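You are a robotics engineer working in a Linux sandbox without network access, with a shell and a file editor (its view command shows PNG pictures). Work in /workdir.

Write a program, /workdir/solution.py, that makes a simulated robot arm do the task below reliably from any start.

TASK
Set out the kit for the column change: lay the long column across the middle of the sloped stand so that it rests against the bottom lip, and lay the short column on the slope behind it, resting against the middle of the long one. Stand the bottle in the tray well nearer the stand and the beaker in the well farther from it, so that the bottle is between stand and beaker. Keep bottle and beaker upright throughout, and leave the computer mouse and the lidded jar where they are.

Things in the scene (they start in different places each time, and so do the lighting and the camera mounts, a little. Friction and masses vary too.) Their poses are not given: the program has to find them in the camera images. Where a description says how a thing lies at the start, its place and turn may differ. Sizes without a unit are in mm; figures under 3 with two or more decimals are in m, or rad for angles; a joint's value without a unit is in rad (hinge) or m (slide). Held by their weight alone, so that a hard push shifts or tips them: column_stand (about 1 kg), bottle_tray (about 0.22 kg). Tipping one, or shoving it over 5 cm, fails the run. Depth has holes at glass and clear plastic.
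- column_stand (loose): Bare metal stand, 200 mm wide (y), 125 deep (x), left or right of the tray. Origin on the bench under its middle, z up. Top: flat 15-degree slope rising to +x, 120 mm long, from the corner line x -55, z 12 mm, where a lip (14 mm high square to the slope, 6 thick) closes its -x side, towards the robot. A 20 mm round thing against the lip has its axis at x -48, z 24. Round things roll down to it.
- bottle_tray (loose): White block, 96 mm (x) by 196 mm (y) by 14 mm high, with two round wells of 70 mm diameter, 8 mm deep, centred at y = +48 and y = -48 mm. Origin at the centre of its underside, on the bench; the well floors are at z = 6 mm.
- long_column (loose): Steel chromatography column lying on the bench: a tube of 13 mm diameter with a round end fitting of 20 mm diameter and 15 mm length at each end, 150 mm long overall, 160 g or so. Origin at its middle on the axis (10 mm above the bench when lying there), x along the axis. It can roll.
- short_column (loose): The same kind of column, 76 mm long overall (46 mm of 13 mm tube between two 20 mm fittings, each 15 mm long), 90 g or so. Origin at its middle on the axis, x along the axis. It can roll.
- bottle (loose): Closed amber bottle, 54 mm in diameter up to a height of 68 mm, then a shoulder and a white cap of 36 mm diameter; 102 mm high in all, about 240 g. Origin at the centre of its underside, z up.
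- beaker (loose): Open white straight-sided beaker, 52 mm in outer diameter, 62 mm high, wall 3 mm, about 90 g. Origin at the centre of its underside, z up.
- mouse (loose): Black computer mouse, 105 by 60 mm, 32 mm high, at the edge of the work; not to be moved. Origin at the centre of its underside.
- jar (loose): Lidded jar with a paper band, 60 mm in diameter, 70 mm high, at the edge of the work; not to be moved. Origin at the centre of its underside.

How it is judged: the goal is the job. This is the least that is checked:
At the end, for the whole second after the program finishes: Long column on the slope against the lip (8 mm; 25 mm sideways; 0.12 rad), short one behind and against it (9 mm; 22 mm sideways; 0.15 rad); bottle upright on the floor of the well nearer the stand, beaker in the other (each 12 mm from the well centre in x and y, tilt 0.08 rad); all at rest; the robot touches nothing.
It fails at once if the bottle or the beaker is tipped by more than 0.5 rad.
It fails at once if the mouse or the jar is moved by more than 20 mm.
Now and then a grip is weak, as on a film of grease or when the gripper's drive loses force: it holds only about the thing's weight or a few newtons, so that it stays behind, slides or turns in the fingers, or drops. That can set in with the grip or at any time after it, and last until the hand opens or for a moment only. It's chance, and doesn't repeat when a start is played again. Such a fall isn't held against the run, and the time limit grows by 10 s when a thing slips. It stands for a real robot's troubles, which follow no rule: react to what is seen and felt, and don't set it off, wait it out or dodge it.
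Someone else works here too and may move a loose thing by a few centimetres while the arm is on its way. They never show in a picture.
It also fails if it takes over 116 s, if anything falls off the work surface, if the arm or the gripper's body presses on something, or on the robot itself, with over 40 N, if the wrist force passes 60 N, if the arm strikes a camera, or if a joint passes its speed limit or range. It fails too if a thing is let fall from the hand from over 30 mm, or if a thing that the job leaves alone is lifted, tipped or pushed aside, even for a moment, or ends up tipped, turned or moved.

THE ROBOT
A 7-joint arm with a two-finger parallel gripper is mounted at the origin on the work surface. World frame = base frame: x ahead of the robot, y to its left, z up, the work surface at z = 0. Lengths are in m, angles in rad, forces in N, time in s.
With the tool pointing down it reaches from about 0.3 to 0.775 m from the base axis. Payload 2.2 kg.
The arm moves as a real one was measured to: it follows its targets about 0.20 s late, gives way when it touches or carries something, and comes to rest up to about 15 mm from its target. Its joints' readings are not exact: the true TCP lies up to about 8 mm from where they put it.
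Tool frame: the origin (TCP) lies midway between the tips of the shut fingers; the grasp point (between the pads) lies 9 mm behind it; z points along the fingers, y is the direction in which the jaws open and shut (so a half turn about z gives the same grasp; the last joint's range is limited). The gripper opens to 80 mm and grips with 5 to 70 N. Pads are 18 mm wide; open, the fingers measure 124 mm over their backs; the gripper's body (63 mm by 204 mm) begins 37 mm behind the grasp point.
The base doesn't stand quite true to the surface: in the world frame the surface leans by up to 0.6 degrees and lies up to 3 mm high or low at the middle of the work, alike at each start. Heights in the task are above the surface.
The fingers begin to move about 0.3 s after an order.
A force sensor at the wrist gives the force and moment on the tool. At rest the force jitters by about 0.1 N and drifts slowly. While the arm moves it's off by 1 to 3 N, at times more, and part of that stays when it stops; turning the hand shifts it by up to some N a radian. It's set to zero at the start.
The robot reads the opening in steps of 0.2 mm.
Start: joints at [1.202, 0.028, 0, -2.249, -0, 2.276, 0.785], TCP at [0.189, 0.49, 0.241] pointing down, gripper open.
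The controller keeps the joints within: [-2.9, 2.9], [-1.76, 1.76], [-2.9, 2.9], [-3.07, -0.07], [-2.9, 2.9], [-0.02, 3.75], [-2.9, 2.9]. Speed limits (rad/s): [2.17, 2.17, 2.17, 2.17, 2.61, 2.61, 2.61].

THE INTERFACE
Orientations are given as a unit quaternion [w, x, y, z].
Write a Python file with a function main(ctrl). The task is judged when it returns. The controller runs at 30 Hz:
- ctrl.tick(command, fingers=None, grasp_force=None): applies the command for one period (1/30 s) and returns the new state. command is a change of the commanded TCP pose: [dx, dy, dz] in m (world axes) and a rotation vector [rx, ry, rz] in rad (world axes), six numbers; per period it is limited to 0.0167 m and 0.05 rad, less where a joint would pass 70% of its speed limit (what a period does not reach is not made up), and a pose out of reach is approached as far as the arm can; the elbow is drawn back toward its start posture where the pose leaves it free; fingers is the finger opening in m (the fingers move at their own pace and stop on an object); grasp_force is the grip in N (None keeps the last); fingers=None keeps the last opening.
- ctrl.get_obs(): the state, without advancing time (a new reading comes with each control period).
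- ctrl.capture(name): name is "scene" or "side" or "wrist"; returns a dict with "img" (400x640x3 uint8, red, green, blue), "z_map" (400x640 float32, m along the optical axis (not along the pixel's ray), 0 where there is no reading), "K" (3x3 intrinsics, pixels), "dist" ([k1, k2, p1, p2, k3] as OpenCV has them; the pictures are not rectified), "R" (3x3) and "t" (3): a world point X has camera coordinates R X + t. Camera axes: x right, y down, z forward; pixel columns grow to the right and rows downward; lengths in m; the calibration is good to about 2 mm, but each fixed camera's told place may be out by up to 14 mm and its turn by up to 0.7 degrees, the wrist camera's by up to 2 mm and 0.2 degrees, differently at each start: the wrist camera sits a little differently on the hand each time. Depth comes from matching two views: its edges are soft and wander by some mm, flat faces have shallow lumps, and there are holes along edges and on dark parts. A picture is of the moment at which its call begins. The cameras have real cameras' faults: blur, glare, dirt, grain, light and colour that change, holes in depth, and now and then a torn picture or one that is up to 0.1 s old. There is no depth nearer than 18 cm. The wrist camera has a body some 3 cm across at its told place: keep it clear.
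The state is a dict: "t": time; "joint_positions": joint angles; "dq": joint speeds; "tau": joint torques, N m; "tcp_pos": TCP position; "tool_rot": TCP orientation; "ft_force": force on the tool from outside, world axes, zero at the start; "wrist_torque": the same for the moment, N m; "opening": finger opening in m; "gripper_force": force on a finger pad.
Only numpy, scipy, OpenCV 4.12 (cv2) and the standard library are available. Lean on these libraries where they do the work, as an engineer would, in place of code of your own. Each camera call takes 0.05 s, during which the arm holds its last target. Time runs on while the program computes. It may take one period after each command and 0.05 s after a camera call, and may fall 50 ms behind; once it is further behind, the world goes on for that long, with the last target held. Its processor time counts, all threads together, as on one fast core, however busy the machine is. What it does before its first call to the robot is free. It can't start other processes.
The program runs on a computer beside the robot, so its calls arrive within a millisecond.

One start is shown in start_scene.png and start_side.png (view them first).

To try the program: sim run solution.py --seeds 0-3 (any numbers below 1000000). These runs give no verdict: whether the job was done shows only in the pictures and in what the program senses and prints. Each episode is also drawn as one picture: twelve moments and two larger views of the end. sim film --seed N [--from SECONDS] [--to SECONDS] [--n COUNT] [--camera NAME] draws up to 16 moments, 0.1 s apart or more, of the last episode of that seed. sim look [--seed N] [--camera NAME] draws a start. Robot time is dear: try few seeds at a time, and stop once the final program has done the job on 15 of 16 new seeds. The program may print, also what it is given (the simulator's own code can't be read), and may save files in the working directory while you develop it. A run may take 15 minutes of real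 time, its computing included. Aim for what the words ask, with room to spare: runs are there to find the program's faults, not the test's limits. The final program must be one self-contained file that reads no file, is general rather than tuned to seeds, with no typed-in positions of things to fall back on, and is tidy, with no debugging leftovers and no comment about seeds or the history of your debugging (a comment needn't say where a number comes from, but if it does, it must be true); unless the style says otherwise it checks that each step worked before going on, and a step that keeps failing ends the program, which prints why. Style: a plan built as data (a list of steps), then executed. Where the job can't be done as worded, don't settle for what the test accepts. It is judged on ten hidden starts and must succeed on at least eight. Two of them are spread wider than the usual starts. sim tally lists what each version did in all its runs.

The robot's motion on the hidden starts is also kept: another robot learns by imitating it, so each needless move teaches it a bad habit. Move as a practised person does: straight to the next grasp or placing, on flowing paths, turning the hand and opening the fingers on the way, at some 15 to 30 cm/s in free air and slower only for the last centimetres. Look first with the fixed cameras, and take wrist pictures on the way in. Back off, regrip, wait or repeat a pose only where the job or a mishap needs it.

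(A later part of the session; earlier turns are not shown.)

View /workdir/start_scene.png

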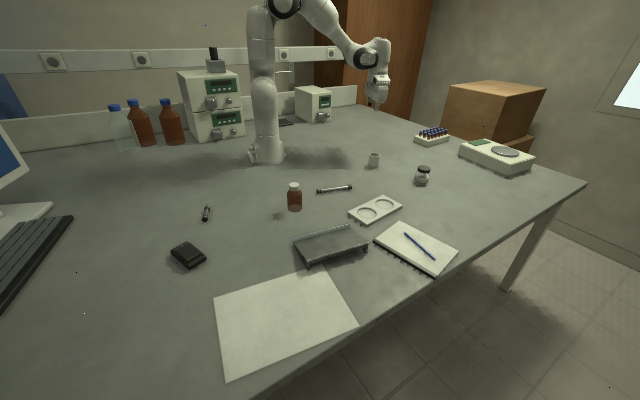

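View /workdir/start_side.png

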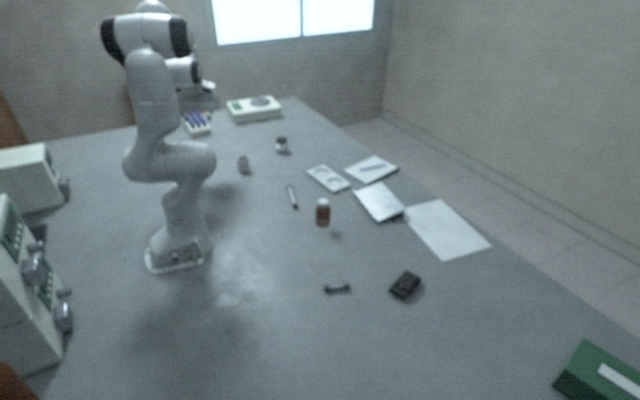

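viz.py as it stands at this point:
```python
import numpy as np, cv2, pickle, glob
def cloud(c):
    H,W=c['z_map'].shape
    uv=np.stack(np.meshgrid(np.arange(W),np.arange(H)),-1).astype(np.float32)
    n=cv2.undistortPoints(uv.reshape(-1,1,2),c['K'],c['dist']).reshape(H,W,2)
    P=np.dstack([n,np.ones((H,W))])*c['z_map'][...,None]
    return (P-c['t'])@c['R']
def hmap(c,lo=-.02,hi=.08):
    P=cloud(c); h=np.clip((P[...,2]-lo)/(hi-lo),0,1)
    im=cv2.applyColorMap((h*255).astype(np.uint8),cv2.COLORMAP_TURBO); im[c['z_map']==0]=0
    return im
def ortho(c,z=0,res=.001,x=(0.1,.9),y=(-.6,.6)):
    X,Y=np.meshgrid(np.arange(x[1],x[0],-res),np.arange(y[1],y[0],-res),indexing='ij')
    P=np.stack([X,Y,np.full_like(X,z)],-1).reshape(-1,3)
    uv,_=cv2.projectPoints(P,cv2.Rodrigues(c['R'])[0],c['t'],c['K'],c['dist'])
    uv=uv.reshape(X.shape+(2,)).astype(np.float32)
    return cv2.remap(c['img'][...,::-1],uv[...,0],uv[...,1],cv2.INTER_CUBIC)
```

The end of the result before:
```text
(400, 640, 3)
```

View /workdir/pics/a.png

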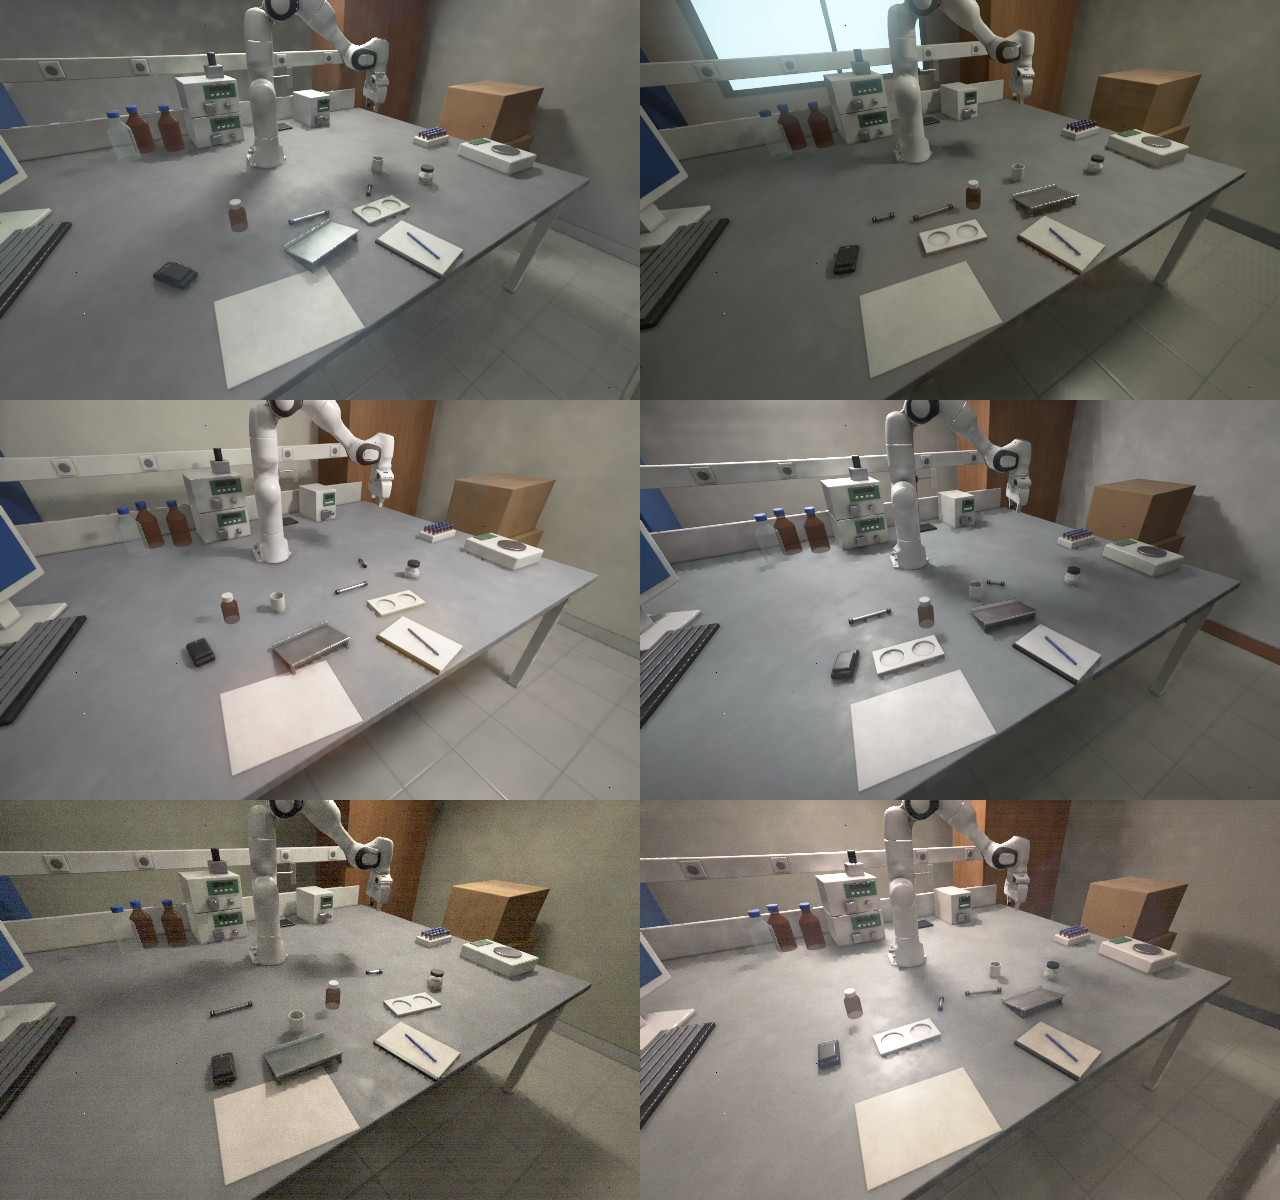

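```bash
cd /workdir; cat > probe1.py <<'E'
import numpy as np, pickle, time
from scipy.spatial.transform import Rotation as Rot
def rot(o): return Rot.from_quat(o['tool_rot'],scalar_first=True)
def down(yaw): return Rot.from_euler('z',yaw)*Rot.from_euler('x',np.pi)
def main(ctrl):
    o=ctrl.get_obs()
    d={'obs':o,'log':[],'wrist':[]}
    for n in ['scene','side']:
        d[n]=[ctrl.capture(n) for _ in range(3)]
    p=o['tcp_pos'].copy(); R=rot(o)
    def go(p1,R1,T,cap=0,hold=0):
        nonlocal p,R
        p0=p.copy();R0=R;t0=ctrl.get_obs()['t'];k=0
        rv=(R1*R0.inv()).as_rotvec()
        while True:
            o=ctrl.get_obs(); u=(o['t']+1/30-t0)/T
            if u>1+hold/T: break
            u=min(u,1);s=u**3*(10-15*u+6*u*u)
            dp=p0+s*(np.array(p1)-p0)-p; dr=(Rot.from_rotvec(s*rv)*R0*R.inv()).as_rotvec()
            dp*=min(1,.0165/max(np.linalg.norm(dp),1e-9)); dr*=min(1,.049/max(np.linalg.norm(dr),1e-9))
            o=ctrl.tick(np.r_[dp,dr]); p=p+dp; R=Rot.from_rotvec(dr)*R
            d['log'].append(dict(o,cp=p.copy(),cq=R.as_quat()))
            k+=1
            if cap and k%cap==0:
                c=ctrl.capture('wrist'); c['obs']=o; d['wrist'].append(c)
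    go([.52,.2,.24],down(0.2),2.6,8,.8)
    go([.52,-.2,.24],down(-0.2),2.8,8,.8)
    go([.55,-.13,.14],down(-1.57),2.2,8,.8)
    go([.55,.13,.14],down(-1.57),2.0,8,.8)
    pickle.dump(d,open('data/p1_%d.pkl'%time.time_ns(),'wb'))
E
time sim run probe1.py --seeds 1-3; ls -la data
```

```text
seed 1: stopped at 13.00 s: the program stopped with an error, or used up its computing time (13.0 s)
  peaks (forces smoothed over 0.04 s; joint_speed as a share of its limit): {'wrist_N': 1.44, 'joint_speed': 0.52}
  printed:
    Traceback (most recent call last):
      File "/workdir/probe1.py", line 30, in main
        pickle.dump(d,open('data/p1_%d.pkl'%time.time_ns(),'wb'))
        ~~~~~~~~~~~^^^^^^^^^^^^^^^^^^^^^^^^^^^^^^^^^^^^^^^^^^^^^^
    OSError: [Errno 27] File too large
seed 2: stopped at 13.00 s: the program stopped with an error, or used up its computing time (13.0 s)
  peaks (forces smoothed over 0.04 s; joint_speed as a share of its limit): {'wrist_N': 1.43, 'joint_speed': 0.52}; upsets: ['long_column was moved 19 mm at 8.4 s']
  printed:
    Traceback (most recent call last):
      File "/workdir/probe1.py", line 30, in main
        pickle.dump(d,open('data/p1_%d.pkl'%time.time_ns(),'wb'))
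        ~~~~~~~~~~~^^^^^^^^^^^^^^^^^^^^^^^^^^^^^^^^^^^^^^^^^^^^^^
    OSError: [Errno 27] File too large
seed 3: stopped at 13.00 s: the program stopped with an error, or used up its computing time (13.0 s)
  peaks (forces smoothed over 0.04 s; joint_speed as a share of its limit): {'wrist_N': 1.43, 'joint_speed': 0.52}; upsets: ['long_column was moved 25 mm at 1.9 s']
  printed:
    Traceback (most recent call last):
      File "/workdir/probe1.py", line 30, in main
        pickle.dump(d,open('data/p1_%d.pkl'%time.time_ns(),'wb'))
        ~~~~~~~~~~~^^^^^^^^^^^^^^^^^^^^^^^^^^^^^^^^^^^^^^^^^^^^^^
    OSError: [Errno 27] File too large
seed 1 drawn, picture: /workdir/pics/film_4_1.png
seed 2 drawn, picture: /workdir/pics/film_4_2.png
seed 3 drawn, picture: /workdir/pics/film_4_3.png
3 run
total 212372
drwxr-xr-x 2 agent agent     4096 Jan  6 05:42 .
drwxr-xr-x 4 agent agent     4096 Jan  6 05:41 ..
-rw-r--r-- 1 agent agent 16132849 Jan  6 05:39 p0_1799213994727359413.pkl
-rw-r--r-- 1 agent agent 67108864 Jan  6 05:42 p1_1799214136989515187.pkl
-rw-r--r-- 1 agent agent 67108864 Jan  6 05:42 p1_1799214137006842189.pkl
-rw-r--r-- 1 agent agent 67108864 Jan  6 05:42 p1_1799214137613408083.pkl

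real	0m28.356s
user	0m0.025s
sys	0m0.015s
```

```bash
cd /workdir; rm data/p1_*; df -h . | tail -1; python3 - <<'E'
s=open('probe1.py').read()
s=s.replace("    pickle.dump(d,open('data/p1_%d.pkl'%time.time_ns(),'wb'))","""    import os
    D='data/p1_%d'%time.time_ns(); os.mkdir(D)
    for i,c in enumerate(d.pop('wrist')): pickle.dump(c,open(D+'/w%03d.pkl'%i,'wb'))
    pickle.dump(d,open(D+'/d.pkl','wb')); print(D)""")
open('probe1.py','w').write(s)
E
sim run probe1.py --seeds 4-6
```

```text
/dev/vda        252G  1.8G   80G   3% /
seed 4: ran (14.3 s)
  peaks (forces smoothed over 0.04 s; joint_speed as a share of its limit): {'wrist_N': 1.43, 'joint_speed': 0.52}
  printed:
    data/p1_1799214175998972189
seed 5: ran (14.38 s, 0.08 s of it while the program computed)
  peaks (forces smoothed over 0.04 s; joint_speed as a share of its limit): {'wrist_N': 1.43, 'joint_speed': 0.52}
  printed:
    data/p1_1799214175050902850
seed 6: ran (14.3 s)
  peaks (forces smoothed over 0.04 s; joint_speed as a share of its limit): {'wrist_N': 1.43, 'joint_speed': 0.52}
  printed:
    data/p1_1799214175996608247
seed 4 drawn, picture: /workdir/pics/film_7_4.png
seed 5 drawn, picture: /workdir/pics/film_7_5.png
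seed 6 drawn, picture: /workdir/pics/film_7_6.png
3 run
```

```bash
cd /workdir; cat > v1.py <<'E'
from viz import *
from scipy.spatial.transform import Rotation as Rot
np.set_printoptions(precision=4,suppress=True,linewidth=200)
D='data/p1_1799214175998972189'
d=pickle.load(open(D+'/d.pkl','rb'))
for o in d['log'][::5]:
    R=Rot.from_quat(o['tool_rot'],scalar_first=True)
    print('%.2f'%o['t'],o['cp'],((o['tcp_pos']-o['cp'])*1000).round(1),(R*Rot.from_quat(o['cq']).inv()).as_rotvec().round(3),o['ft_force'].round(1))
W=[pickle.load(open(f,'rb')) for f in sorted(glob.glob(D+'/w*'))]
for c in W[::2]:
    o=c['obs'];R=Rot.from_quat(o['tool_rot'],scalar_first=True)
    print(R.inv().apply(-c['R'].T@c['t']-o['tcp_pos']),(R.inv()*Rot.from_matrix(c['R'].T)).as_rotvec())
sel=[5,9,14,19,26,31,35,39]
ims=[np.hstack([W[i]['img'][...,::-1],hmap(W[i],-.01,.05)]) for i in sel]
cv2.imwrite('pics/a.png',np.vstack(ims[:4]));cv2.imwrite('pics/b.png',np.vstack(ims[4:]))
E
python3 v1.py
```

View /workdir/pics/a.png

View /workdir/pics/b.png

```text
0.33 [0.1892 0.4894 0.2398] [ 0. -0.  0.] [ 0. -0. -0.] [ 0.1 -0.2  0. ]
0.50 [0.1905 0.4883 0.2398] [-1.3  1.2 -0. ] [-0.     0.     0.004] [0.1 0.  0.2]
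0.72 [0.1997 0.4802 0.2398] [-9.4  8.7 -0.1] [-0.    0.    0.03] [-0.8  0.8 -0. ]
0.88 [0.2151 0.4668 0.2398] [-17.   17.5  -1.6] [-0.004  0.001  0.059] [-0.1  1.5 -0.3]
1.10 [0.2465 0.4393 0.2398] [-26.3  29.9  -5.1] [-0.012  0.006  0.099] [0.3 1.7 1.3]
1.32 [0.2891 0.402  0.2399] [-32.6  37.6  -5.5] [-0.016  0.01   0.127] [ 1.5  1.1 -1.4]
1.48 [0.3269 0.3689 0.2399] [-38.5  42.4  -4.5] [-0.014  0.014  0.142] [ 0.4  1.3 -5.1]
1.70 [0.3784 0.3239 0.2399] [-41.   42.5  -3.5] [-0.009  0.018  0.153] [-1.5  1.6 -0.5]
1.92 [0.4215 0.2862 0.2399] [-35.2  30.1  -3.1] [-0.003  0.016  0.135] [2.7 1.3 0.3]
2.08 [0.4597 0.2527 0.24  ] [-42.3  28.   -1. ] [0.002 0.011 0.132] [-0.4  2.7  1.6]
2.30 [0.4921 0.2244 0.24  ] [-33.5  16.6   1.1] [-0.001 -0.003  0.109] [-0.4  4.1 -0.5]
2.47 [0.5083 0.2103 0.24  ] [-24.9   9.8   0.5] [-0.004 -0.01   0.082] [0.4 2.3 0.7]
2.68 [0.5183 0.2015 0.24  ] [-13.1   2.   -1.3] [-0.005 -0.015  0.05 ] [-0.4  4.3  1. ]
2.90 [0.52 0.2  0.24] [-3.9 -4.1 -2.3] [-0.007 -0.017  0.025] [0.1 4.3 0.6]
3.07 [0.52 0.2  0.24] [-2.  -4.5 -2.5] [-0.008 -0.017  0.019] [-0.3  3.8 -0.5]
3.28 [0.52 0.2  0.24] [-2.1 -3.  -2.5] [-0.006 -0.016  0.018] [-0.1  4.1 -0. ]
3.50 [0.52 0.2  0.24] [-2.1 -2.7 -2.6] [-0.004 -0.015  0.017] [ 0.   4.1 -0. ]
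3.67 [0.52 0.2  0.24] [-2.1 -2.7 -2.7] [-0.003 -0.015  0.016] [-0.1  4.1 -0.2]
3.83 [0.52   0.1992 0.24  ] [-2.1 -1.7 -2.8] [-0.002 -0.014  0.017] [-0.1  4.2  0.1]
4.05 [0.52   0.1917 0.24  ] [-1.8  4.9 -3. ] [-0.001 -0.013  0.022] [-0.4  4.2 -0.7]
4.22 [0.52   0.1779 0.24  ] [-0.1 13.8 -3.1] [-0.001 -0.012  0.026] [ 0.4  4.3 -0.1]
4.43 [0.52   0.1479 0.24  ] [ 4.7 28.3 -3.5] [-0.002 -0.01   0.027] [0.3 3.7 0.1]
4.65 [0.52   0.1065 0.24  ] [ 7.8 39.6 -6.5] [-0.003 -0.001  0.023] [ 1.8  4.4 -0.7]
4.82 [0.52   0.0656 0.24  ] [ 8.6 48.5 -6.7] [-0.002  0.004  0.026] [0.7 4.7 2.4]
5.03 [0.52   0.0089 0.24  ] [ 8.4 50.6 -5.4] [-0.001  0.008  0.03 ] [-0.4  5.5 -0.8]
5.20 [ 0.52   -0.0355  0.24  ] [ 7.3 51.  -4.6] [-0.     0.009  0.03 ] [-0.1  5.  -2. ]
5.42 [ 0.52   -0.0899  0.24  ] [ 4.9 47.4 -4.1] [-0.     0.009  0.028] [-0.7  5.7 -1.1]
5.63 [ 0.52  -0.136  0.24 ] [-2.1 38.6 -3.6] [-0.001  0.008  0.023] [1.2 4.6 0.3]
5.80 [ 0.52   -0.1635  0.24  ] [-5.7 32.3 -1.3] [-0.004  0.002  0.018] [1.3 5.2 1.9]
6.02 [ 0.52   -0.1871  0.24  ] [-6.9 20.7 -0.2] [-0.012 -0.002  0.011] [0.8 5.1 0.8]
6.23 [ 0.52  -0.198  0.24 ] [-6.1  8.8 -1.1] [-0.017 -0.004 -0.001] [ 0.6  5.1 -0.2]
6.40 [ 0.52   -0.1999  0.24  ] [-5.3  2.1 -1.9] [-0.019 -0.004 -0.007] [1.  4.9 0.2]
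6.62 [ 0.52 -0.2   0.24] [-3.9  0.1 -2.3] [-0.019 -0.004 -0.009] [ 0.6  5.8 -0. ]
6.78 [ 0.52 -0.2   0.24] [-3.3  0.8 -2.4] [-0.017 -0.005 -0.008] [ 0.7  5.6 -0.3]
7.00 [ 0.52 -0.2   0.24] [-3.   1.  -2.5] [-0.015 -0.006 -0.008] [ 1.   5.3 -0.1]
7.22 [ 0.52 -0.2   0.24] [-2.8  1.1 -2.7] [-0.013 -0.006 -0.008] [0.9 5.3 0. ]
7.38 [ 0.5201 -0.1999  0.2398] [-2.8  1.1 -2.6] [-0.012 -0.007 -0.005] [ 0.9  5.4 -0.1]
7.60 [ 0.5209 -0.1978  0.2369] [-3.5 -0.7  0.1] [-0.01  -0.007  0.035] [1.  5.7 0.1]
7.77 [ 0.5226 -0.1938  0.2312] [-5.3 -4.1  4.6] [-0.009 -0.005  0.092] [1.1 4.7 0.7]
7.98 [ 0.5263 -0.1853  0.219 ] [-8.  -7.2 10.9] [-0.005  0.005  0.17 ] [ 0.9  6.9 -0.1]
8.15 [ 0.53   -0.1767  0.2067] [-8.9 -9.8 15.1] [-0.004  0.011  0.208] [1.4 3.6 1.1]
8.37 [ 0.5354 -0.164   0.1886] [ -8.5 -13.6  18.1] [-0.006  0.015  0.261] [0.8 7.2 0.3]
8.58 [ 0.5408 -0.1515  0.1707] [ -7.9 -13.7  17. ] [-0.006  0.017  0.221] [ 2.   5.5 -1.4]
8.75 [ 0.5444 -0.1432  0.1588] [ -7.1 -12.   15.2] [-0.005  0.017  0.237] [ 4.2  7.1 -1.4]
8.97 [ 0.5478 -0.1352  0.1474] [-6.  -8.5 10.7] [-0.006  0.019  0.181] [ 7.8  7.4 -0.4]
9.18 [ 0.5496 -0.131   0.1415] [-5.1 -5.3  5.3] [-0.007  0.019  0.103] [4.6 7.2 0.7]
9.35 [ 0.55   -0.1301  0.1401] [-4.6 -3.7  2. ] [-0.008  0.019  0.058] [5.8 6.2 0.7]
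9.57 [ 0.55 -0.13  0.14] [-4.  -1.7  0.2] [-0.008  0.019  0.025] [5.9 5.7 0.3]
9.73 [ 0.55 -0.13  0.14] [-3.6 -0.5  0.1] [-0.008  0.018  0.019] [6.1 5.7 0.1]
9.95 [ 0.55 -0.13  0.14] [-3.4  0.2 -0.1] [-0.005  0.017  0.016] [ 6.2  5.4 -0.2]
10.17 [ 0.55 -0.13  0.14] [-3.3  0.3 -0.4] [-0.002  0.016  0.014] [ 6.1  5.8 -0. ]
10.33 [ 0.55   -0.1297  0.14  ] [-3.3  0.2 -0.6] [0.    0.016 0.013] [ 5.6  5.7 -0.1]
10.50 [ 0.55  -0.125  0.14 ] [-3.1 -3.8 -0.7] [0.003 0.015 0.012] [ 5.4  5.4 -0.2]
10.72 [ 0.55   -0.1053  0.14  ] [ -1.8 -17.6  -1. ] [0.007 0.015 0.009] [ 6.1  4.3 -0.5]
10.93 [ 0.55   -0.0688  0.14  ] [  1.4 -33.5  -2.5] [0.013 0.015 0.006] [ 6.7  6.6 -0.4]
11.10 [ 0.55   -0.0321  0.14  ] [  3.5 -43.   -5. ] [0.013 0.018 0.006] [ 5.6  6.4 -0.3]
11.32 [0.55   0.0202 0.14  ] [  4.9 -45.5  -6.8] [0.013 0.02  0.009] [ 5.2  5.1 -1.7]
11.53 [0.55   0.0677 0.14  ] [  4.  -37.5  -6. ] [0.012 0.02  0.01 ] [ 6.4  8.2 -1.4]
11.70 [0.55   0.0983 0.14  ] [  0.9 -31.7  -5.8] [0.011 0.021 0.01 ] [ 6.5  6.7 -1.6]
11.92 [0.55  0.122 0.14 ] [ -3.9 -17.6  -5. ] [0.009 0.019 0.011] [5.  6.  0.8]
12.08 [0.55  0.129 0.14 ] [-5.  -8.1 -3.1] [0.009 0.014 0.009] [6.6 6.3 0. ]
12.30 [0.55 0.13 0.14] [-5.  -1.3 -1.7] [0.009 0.011 0.007] [ 5.8  6.  -0.4]
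12.52 [0.55 0.13 0.14] [-4.9 -1.2 -1.6] [0.009 0.011 0.007] [ 6.2  6.  -0.2]
12.68 [0.55 0.13 0.14] [-4.9 -1.2 -1.6] [0.009 0.011 0.007] [ 6.4  6.  -0.2]
12.90 [0.55 0.13 0.14] [-4.9 -1.2 -1.6] [0.009 0.011 0.006] [6.2 6.  0. ]
[ 0.0741  0.0033 -0.0927] [-0.2704 -0.2721  1.5546]
[ 0.0741  0.0033 -0.0927] [-0.2704 -0.2721  1.5546]
[ 0.0741  0.0033 -0.0927] [-0.2704 -0.2721  1.5546]
[ 0.0741  0.0033 -0.0927] [-0.2704 -0.2721  1.5546]
[ 0.0741  0.0033 -0.0927] [-0.2704 -0.2721  1.5546]
[ 0.0741  0.0033 -0.0927] [-0.2704 -0.2721  1.5546]
[ 0.0741  0.0033 -0.0927] [-0.2704 -0.2721  1.5546]
[ 0.0741  0.0033 -0.0927] [-0.2704 -0.2721  1.5546]
[ 0.0741  0.0033 -0.0927] [-0.2704 -0.2721  1.5546]
[ 0.0741  0.0033 -0.0927] [-0.2704 -0.2721  1.5546]
[ 0.0741  0.0033 -0.0927] [-0.2704 -0.2721  1.5546]
[ 0.0741  0.0033 -0.0927] [-0.2704 -0.2721  1.5546]
[ 0.0741  0.0033 -0.0927] [-0.2704 -0.2721  1.5546]
[ 0.0741  0.0033 -0.0927] [-0.2704 -0.2721  1.5546]
[ 0.0741  0.0033 -0.0927] [-0.2704 -0.2721  1.5546]
[ 0.0741  0.0033 -0.0927] [-0.2704 -0.2721  1.5546]
[ 0.0741  0.0033 -0.0927] [-0.2704 -0.2721  1.5546]
[ 0.0741  0.0033 -0.0927] [-0.2704 -0.2721  1.5546]
[ 0.0741  0.0033 -0.0927] [-0.2704 -0.2721  1.5546]
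Traceback (most recent call last):
  File "/workdir/v1.py", line 14, in <module>
    ims=[np.hstack([W[i]['img'][...,::-1],hmap(W[i],-.01,.05)]) for i in sel]
                    ~^^^
IndexError: list index out of range
```

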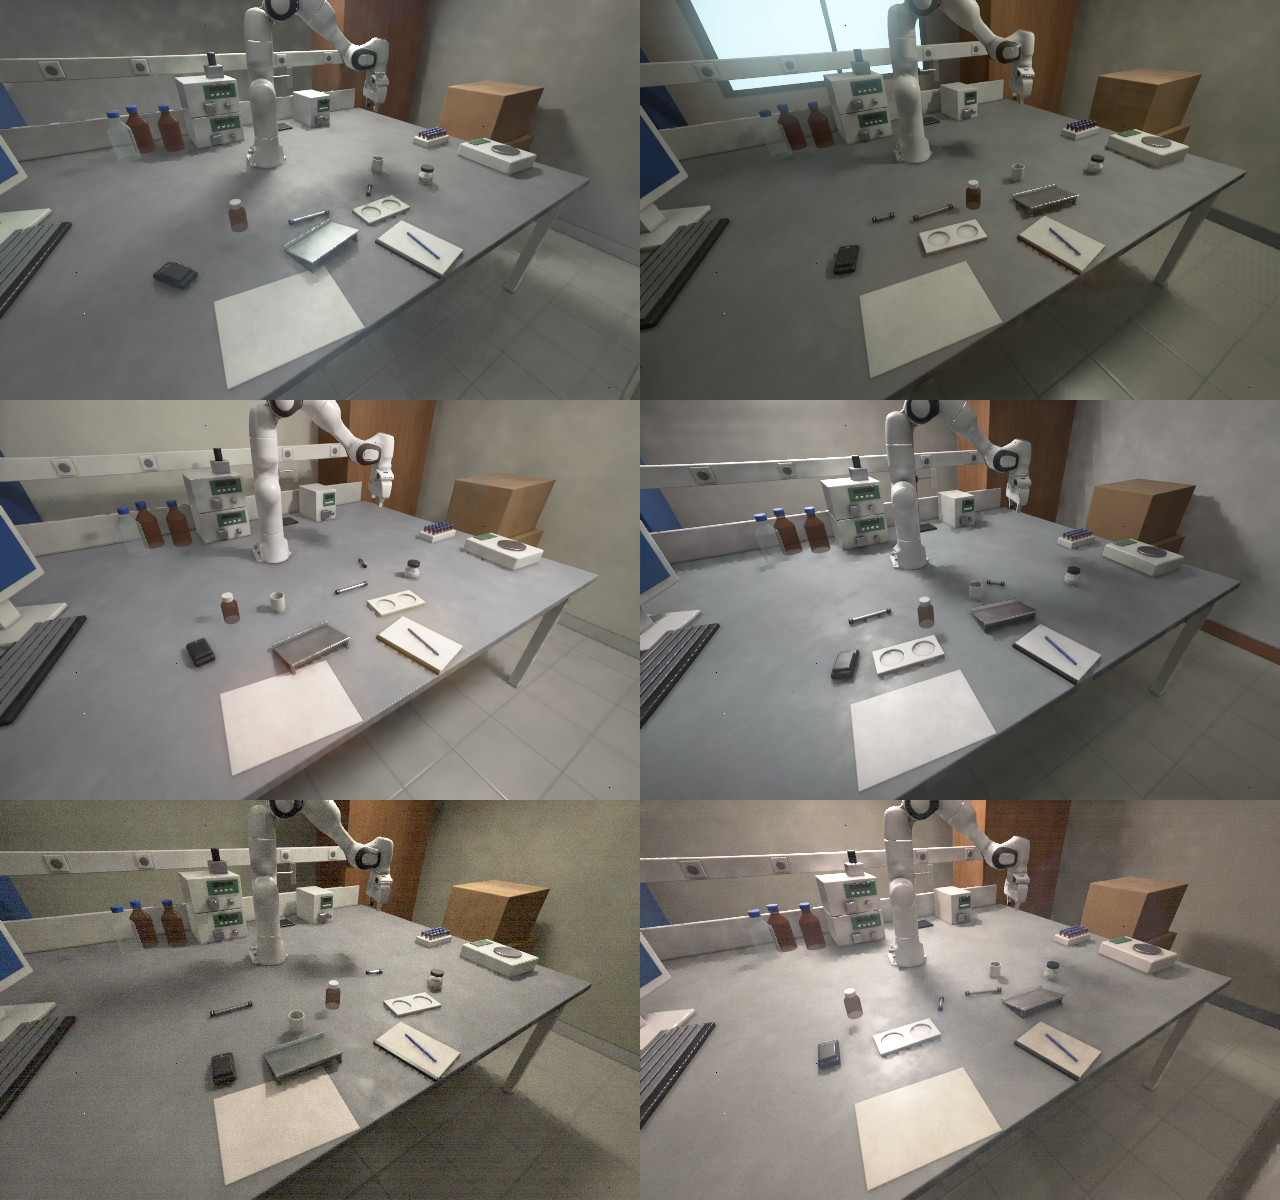

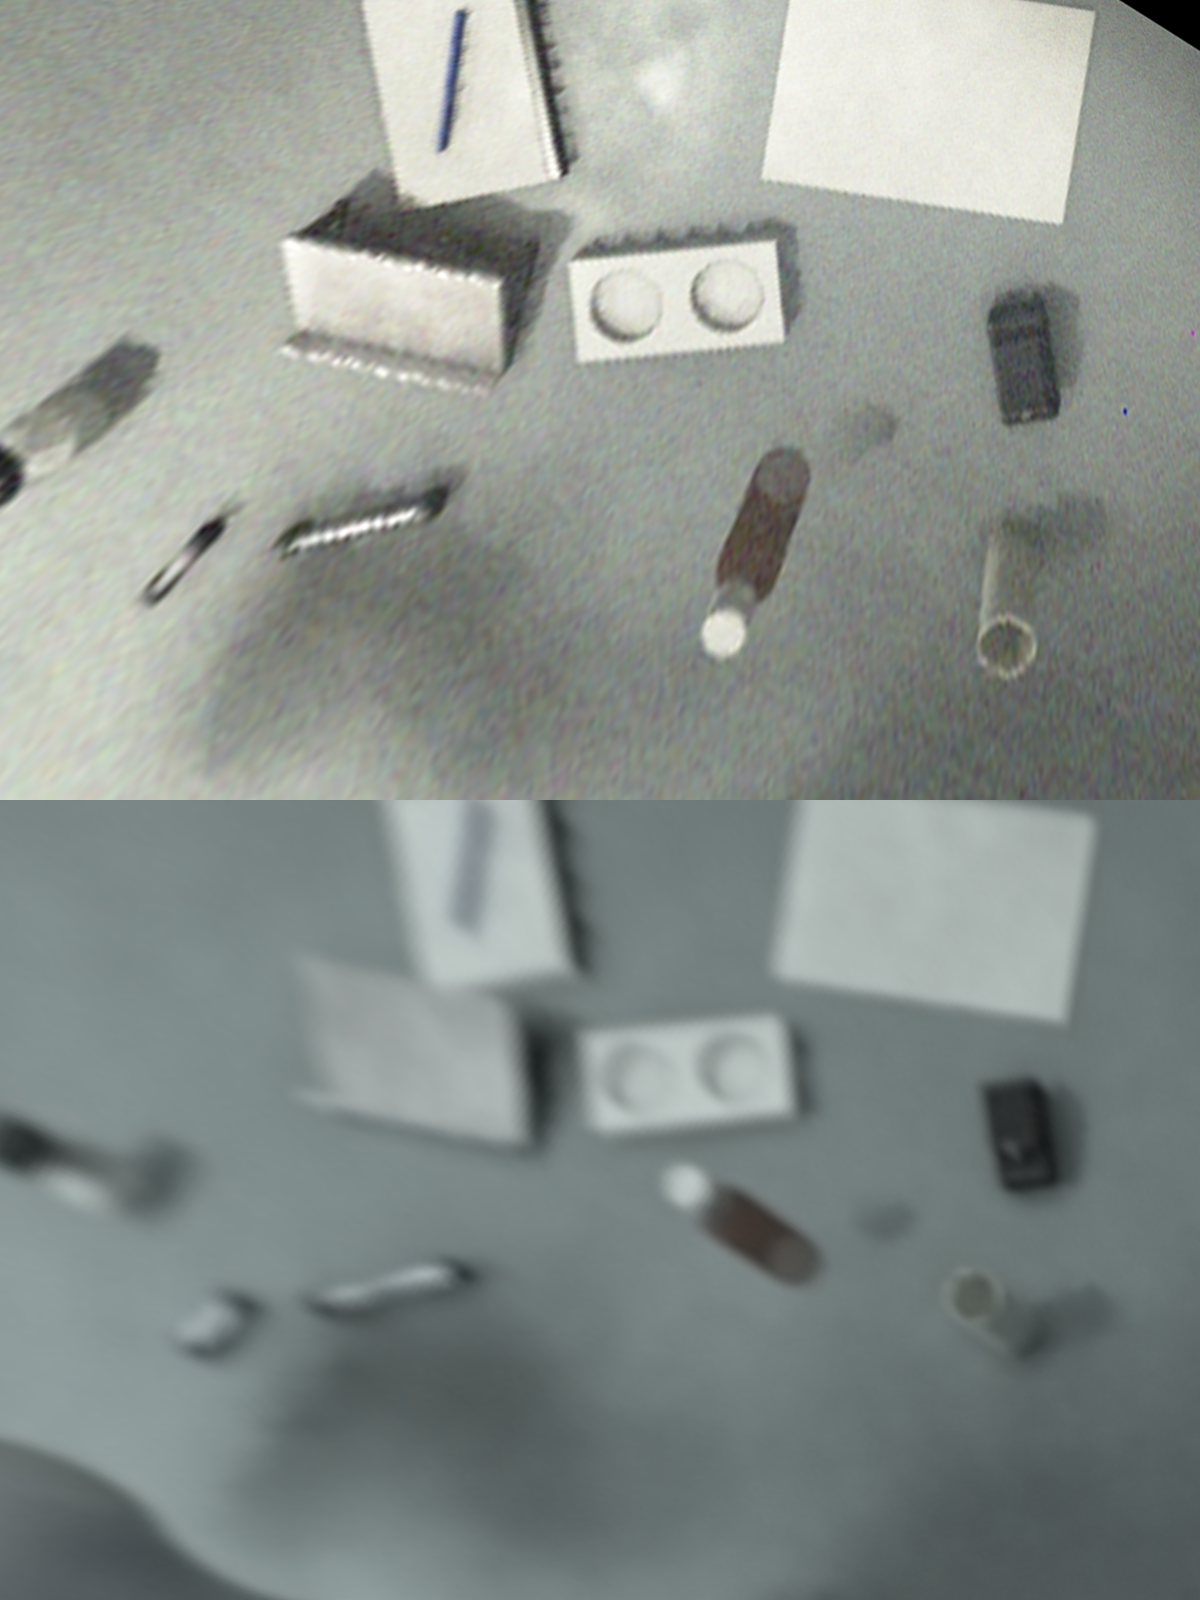

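```bash
cd /workdir; sed -i 's/sel=.*/sel=[5,9,14,19,24,28,32,37]/' v1.py; python3 v1.py >/dev/null
```

View /workdir/pics/a.png

View /workdir/pics/b.png

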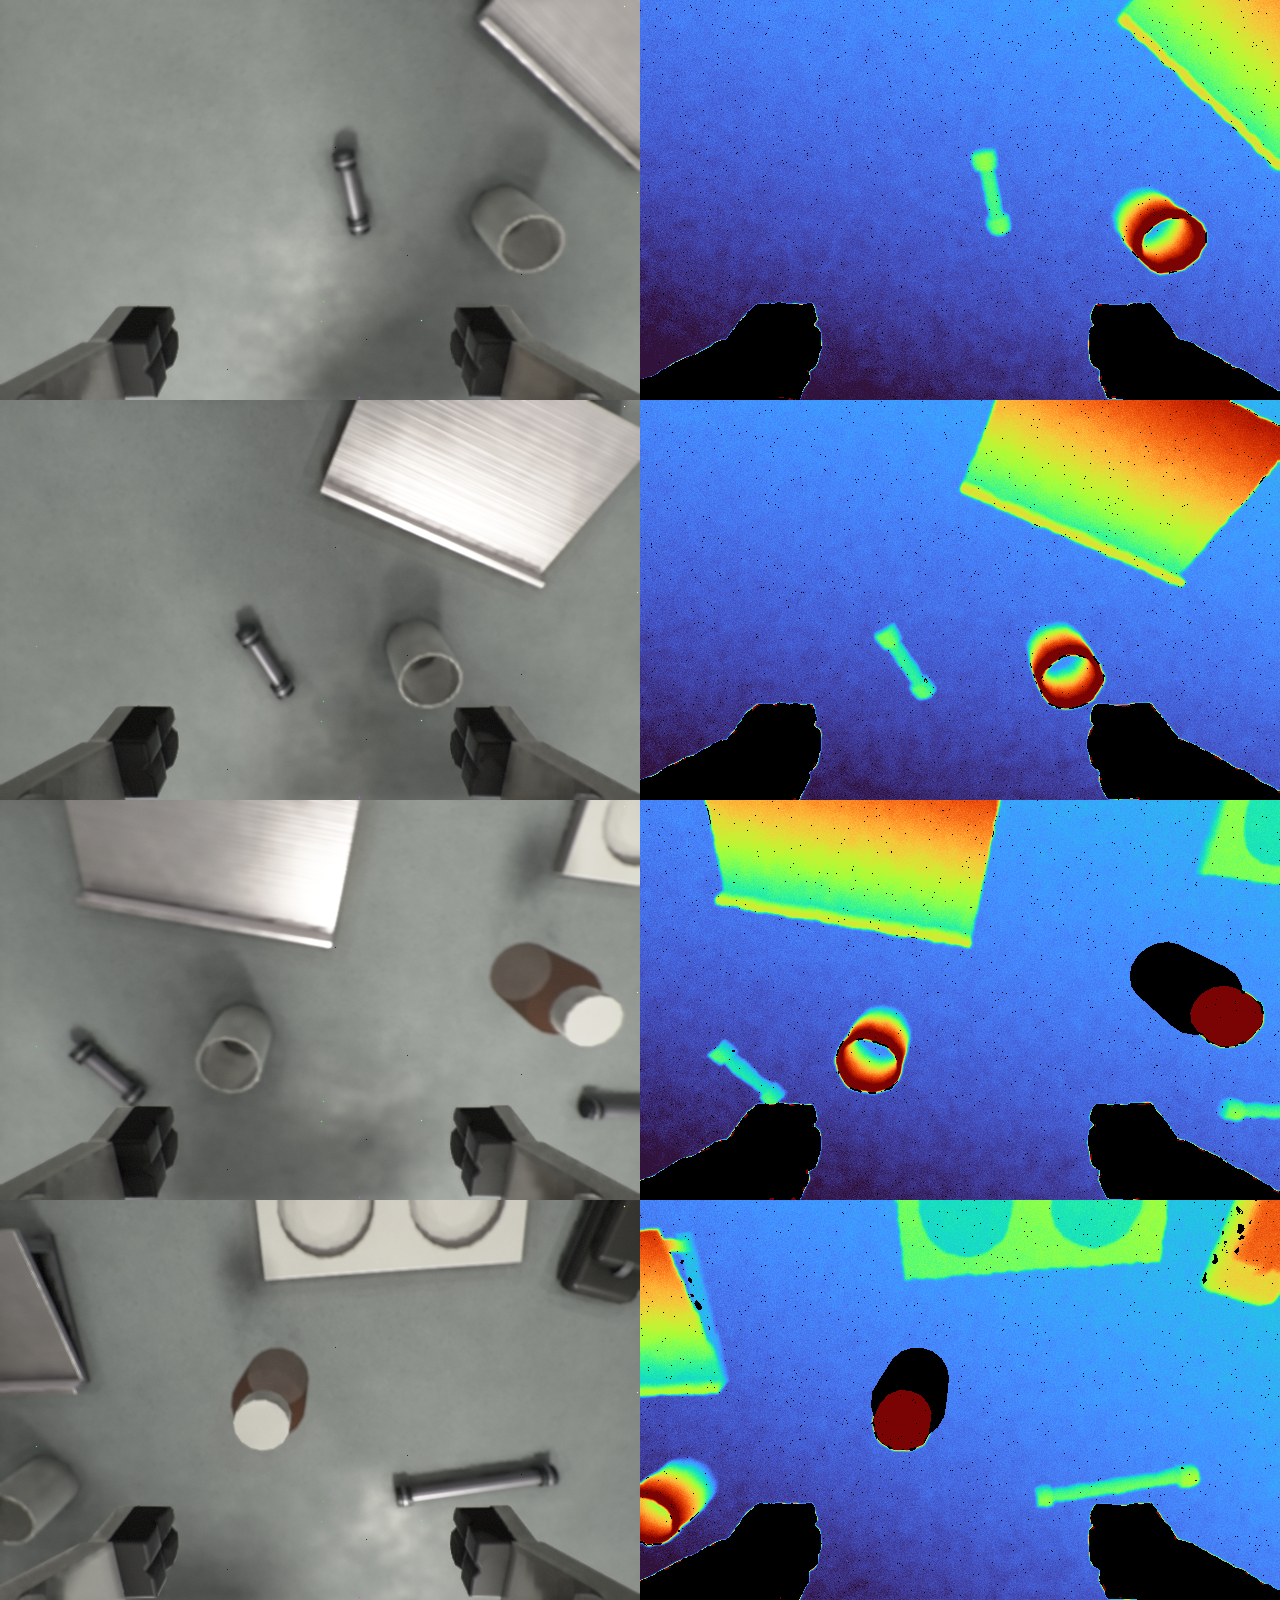

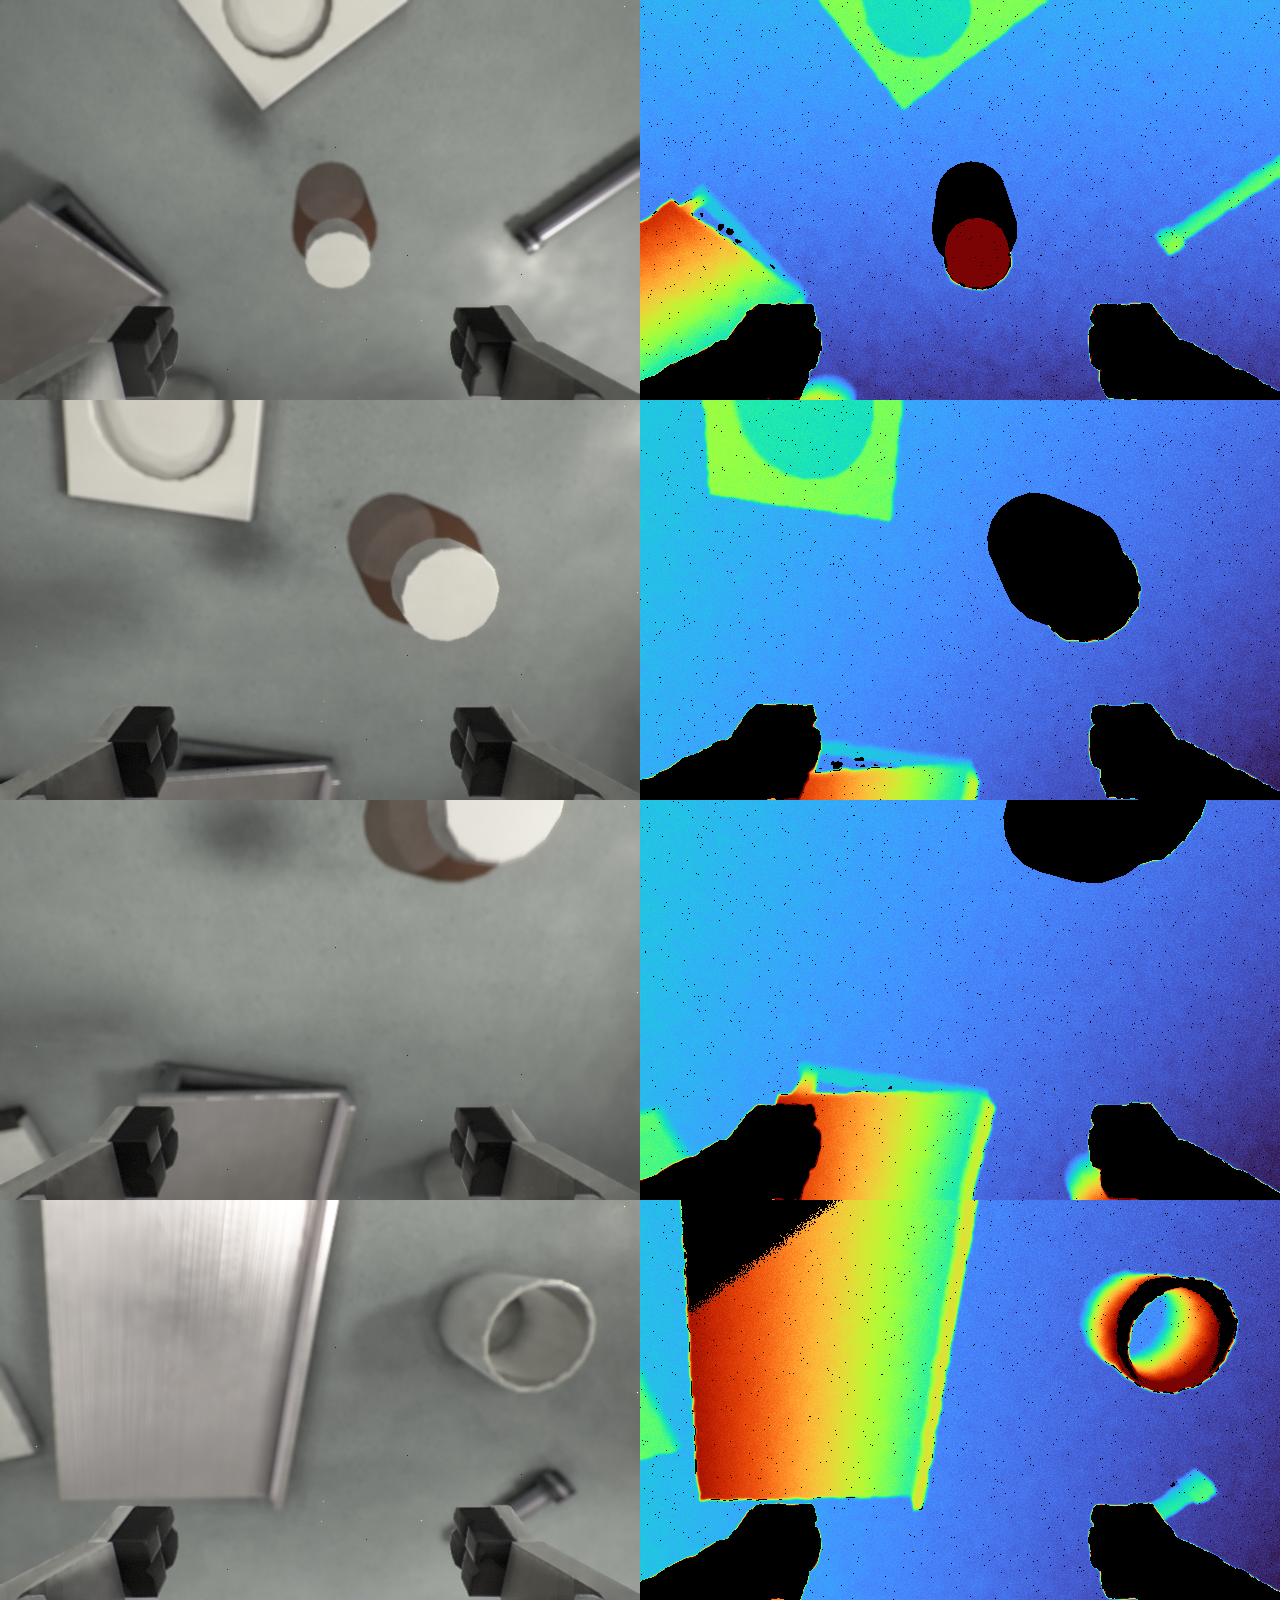

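```bash
cd /workdir; cat > v2.py <<'E'
from viz import *
from scipy.spatial.transform import Rotation as Rot
np.set_printoptions(precision=4,suppress=True,linewidth=200)
def plane(P):
    A=np.c_[P[:,:2]-P[:,:2].mean(0),np.ones(len(P))]; k=np.abs(P[:,2]-np.median(P[:,2]))<.012
    for t in (.006,.004,.003,.002):
        c=np.linalg.lstsq(A[k],P[k,2],rcond=None)[0]; k=np.abs(A@c-P[:,2])<t
    return c,(A@c-P[:,2])[k].std(),k
out=[]
for D in sorted(glob.glob('data/p1_*')):
    print(D)
    W=[pickle.load(open(f,'rb')) for f in sorted(glob.glob(D+'/w*'))]
    for i,c in enumerate(W):
        P=cloud(c)[::4,::4][c['z_map'][::4,::4]>0]
        pc,s,k=plane(P)
        if i%3==0: print(i,c['obs']['tcp_pos'],'plane',pc,'%.4f'%s,'slope in cam x,y',(c['R']@np.r_[pc[:2],0])[:2])
        if i in (1,29):
            Q=cloud(c); h=Q[...,2]-((Q[...,:2]-P[:,:2].mean(0))@pc[:2]+pc[2])
            out.append(cv2.applyColorMap((np.clip(h/.006+.5,0,1)*255).astype(np.uint8),cv2.COLORMAP_TURBO))
cv2.imwrite('pics/a.png',np.vstack([np.hstack(out[i:i+2]) for i in (0,2,4)]))
E
python3 v2.py
```

View /workdir/pics/a.png

```text
data/p1_1799214175050902850
0 [0.1892 0.4894 0.2398] plane [ 0.0203  0.0162 -0.0014] 0.0007 slope in cam x,y [ 0.0131 -0.0211]
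3 [0.2961 0.4045 0.2356] plane [ 0.0242  0.011  -0.0014] 0.0007 slope in cam x,y [ 0.0122 -0.022 ]
6 [0.4833 0.2201 0.2405] plane [ 0.0282 -0.0014 -0.0001] 0.0007 slope in cam x,y [ 0.0101 -0.0249]
9 [0.5179 0.1972 0.2375] plane [ 0.0284 -0.0035  0.0003] 0.0007 slope in cam x,y [ 0.0095 -0.0256]
12 [0.527  0.1597 0.2345] plane [ 0.0285 -0.0055  0.0003] 0.0007 slope in cam x,y [ 0.0096 -0.0258]
15 [ 0.5222 -0.0686  0.236 ] plane [ 0.0247 -0.0155  0.0006] 0.0007 slope in cam x,y [ 0.0133 -0.0244]
18 [ 0.5152 -0.1993  0.2379] plane [ 0.021  -0.0207  0.0016] 0.0007 slope in cam x,y [ 0.0158 -0.0235]
21 [ 0.5174 -0.1986  0.2371] plane [ 0.0212 -0.0209  0.0016] 0.0007 slope in cam x,y [ 0.0161 -0.0237]
24 [ 0.5298 -0.1724  0.1982] plane [ 0.0225 -0.0201  0.0015] 0.0007 slope in cam x,y [-0.001  -0.0283]
27 [ 0.5456 -0.1331  0.141 ] plane [ 0.0237 -0.0184  0.0021] 0.0006 slope in cam x,y [-0.0229 -0.0181]
30 [ 0.5469 -0.1288  0.1393] plane [ 0.0238 -0.0186  0.002 ] 0.0006 slope in cam x,y [-0.0236 -0.0177]
33 [0.5547 0.0084 0.1337] plane [ 0.027  -0.0124  0.0017] 0.0007 slope in cam x,y [-0.0269 -0.0116]
36 [0.5451 0.1288 0.1384] plane [ 0.0285 -0.0066  0.0013] 0.0006 slope in cam x,y [-0.0285 -0.0063]
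data/p1_1799214175996608247
0 [0.1892 0.4894 0.2398] plane [0.0184 0.0157 0.0005] 0.0007 slope in cam x,y [ 0.0115 -0.02  ]
3 [0.2961 0.4045 0.2356] plane [0.0222 0.0112 0.0006] 0.0007 slope in cam x,y [ 0.0105 -0.021 ]
6 [0.4833 0.2201 0.2405] plane [ 0.0266 -0.0002  0.0019] 0.0007 slope in cam x,y [ 0.0085 -0.0238]
9 [0.5178 0.1972 0.2374] plane [ 0.027  -0.0023  0.0023] 0.0007 slope in cam x,y [ 0.008  -0.0245]
12 [0.527  0.1597 0.2345] plane [ 0.0271 -0.004   0.0023] 0.0007 slope in cam x,y [ 0.0079 -0.0247]
15 [ 0.5221 -0.0686  0.236 ] plane [ 0.0237 -0.0137  0.0026] 0.0007 slope in cam x,y [ 0.0115 -0.0233]
18 [ 0.5152 -0.1993  0.2379] plane [ 0.0203 -0.0188  0.0035] 0.0007 slope in cam x,y [ 0.0142 -0.0226]
21 [ 0.5174 -0.1986  0.2371] plane [ 0.0205 -0.0191  0.0034] 0.0007 slope in cam x,y [ 0.0144 -0.0227]
24 [ 0.5297 -0.1724  0.1982] plane [ 0.0226 -0.018   0.0035] 0.0007 slope in cam x,y [-0.0026 -0.027 ]
27 [ 0.5456 -0.1331  0.141 ] plane [ 0.0251 -0.0172  0.0041] 0.0006 slope in cam x,y [-0.0244 -0.017 ]
30 [ 0.5469 -0.1288  0.1393] plane [ 0.0252 -0.0171  0.0041] 0.0006 slope in cam x,y [-0.025  -0.0162]
33 [0.5547 0.0084 0.1337] plane [ 0.0285 -0.011   0.0037] 0.0007 slope in cam x,y [-0.0284 -0.0103]
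36 [0.5451 0.1288 0.1384] plane [ 0.03   -0.0053  0.0034] 0.0007 slope in cam x,y [-0.03   -0.0051]
data/p1_1799214175998972189
0 [0.1892 0.4894 0.2398] plane [ 0.0187  0.0156 -0.0034] 0.0007 slope in cam x,y [ 0.0118 -0.02  ]
3 [0.2961 0.4045 0.2355] plane [ 0.0224  0.0109 -0.0033] 0.0007 slope in cam x,y [ 0.0108 -0.021 ]
6 [0.4833 0.2201 0.2405] plane [ 0.0266 -0.0007 -0.0021] 0.0007 slope in cam x,y [ 0.0089 -0.0237]
9 [0.5179 0.1972 0.2375] plane [ 0.0271 -0.0027 -0.0017] 0.0007 slope in cam x,y [ 0.0084 -0.0245]
12 [0.527  0.1597 0.2345] plane [ 0.027  -0.0044 -0.0017] 0.0007 slope in cam x,y [ 0.0083 -0.0246]
15 [ 0.5221 -0.0686  0.236 ] plane [ 0.0235 -0.014  -0.0013] 0.0007 slope in cam x,y [ 0.0119 -0.0231]
18 [ 0.5152 -0.1993  0.2379] plane [ 0.0201 -0.0192 -0.0005] 0.0007 slope in cam x,y [ 0.0146 -0.0224]
21 [ 0.5174 -0.1986  0.2371] plane [ 0.0203 -0.0194 -0.0004] 0.0007 slope in cam x,y [ 0.0148 -0.0226]
24 [ 0.5298 -0.1724  0.1982] plane [ 0.0224 -0.018  -0.0003] 0.0007 slope in cam x,y [-0.0024 -0.0269]
27 [ 0.5456 -0.1331  0.141 ] plane [ 0.0249 -0.0168  0.0005] 0.0007 slope in cam x,y [-0.0241 -0.0167]
30 [ 0.5469 -0.1288  0.1393] plane [ 0.025  -0.0171  0.0005] 0.0006 slope in cam x,y [-0.0248 -0.0162]
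33 [0.5547 0.0084 0.1337] plane [ 0.0284 -0.0107 -0.0001] 0.0007 slope in cam x,y [-0.0283 -0.01  ]
36 [0.5451 0.1288 0.1384] plane [ 0.0299 -0.0054 -0.0005] 0.0006 slope in cam x,y [-0.0298 -0.0051]
```

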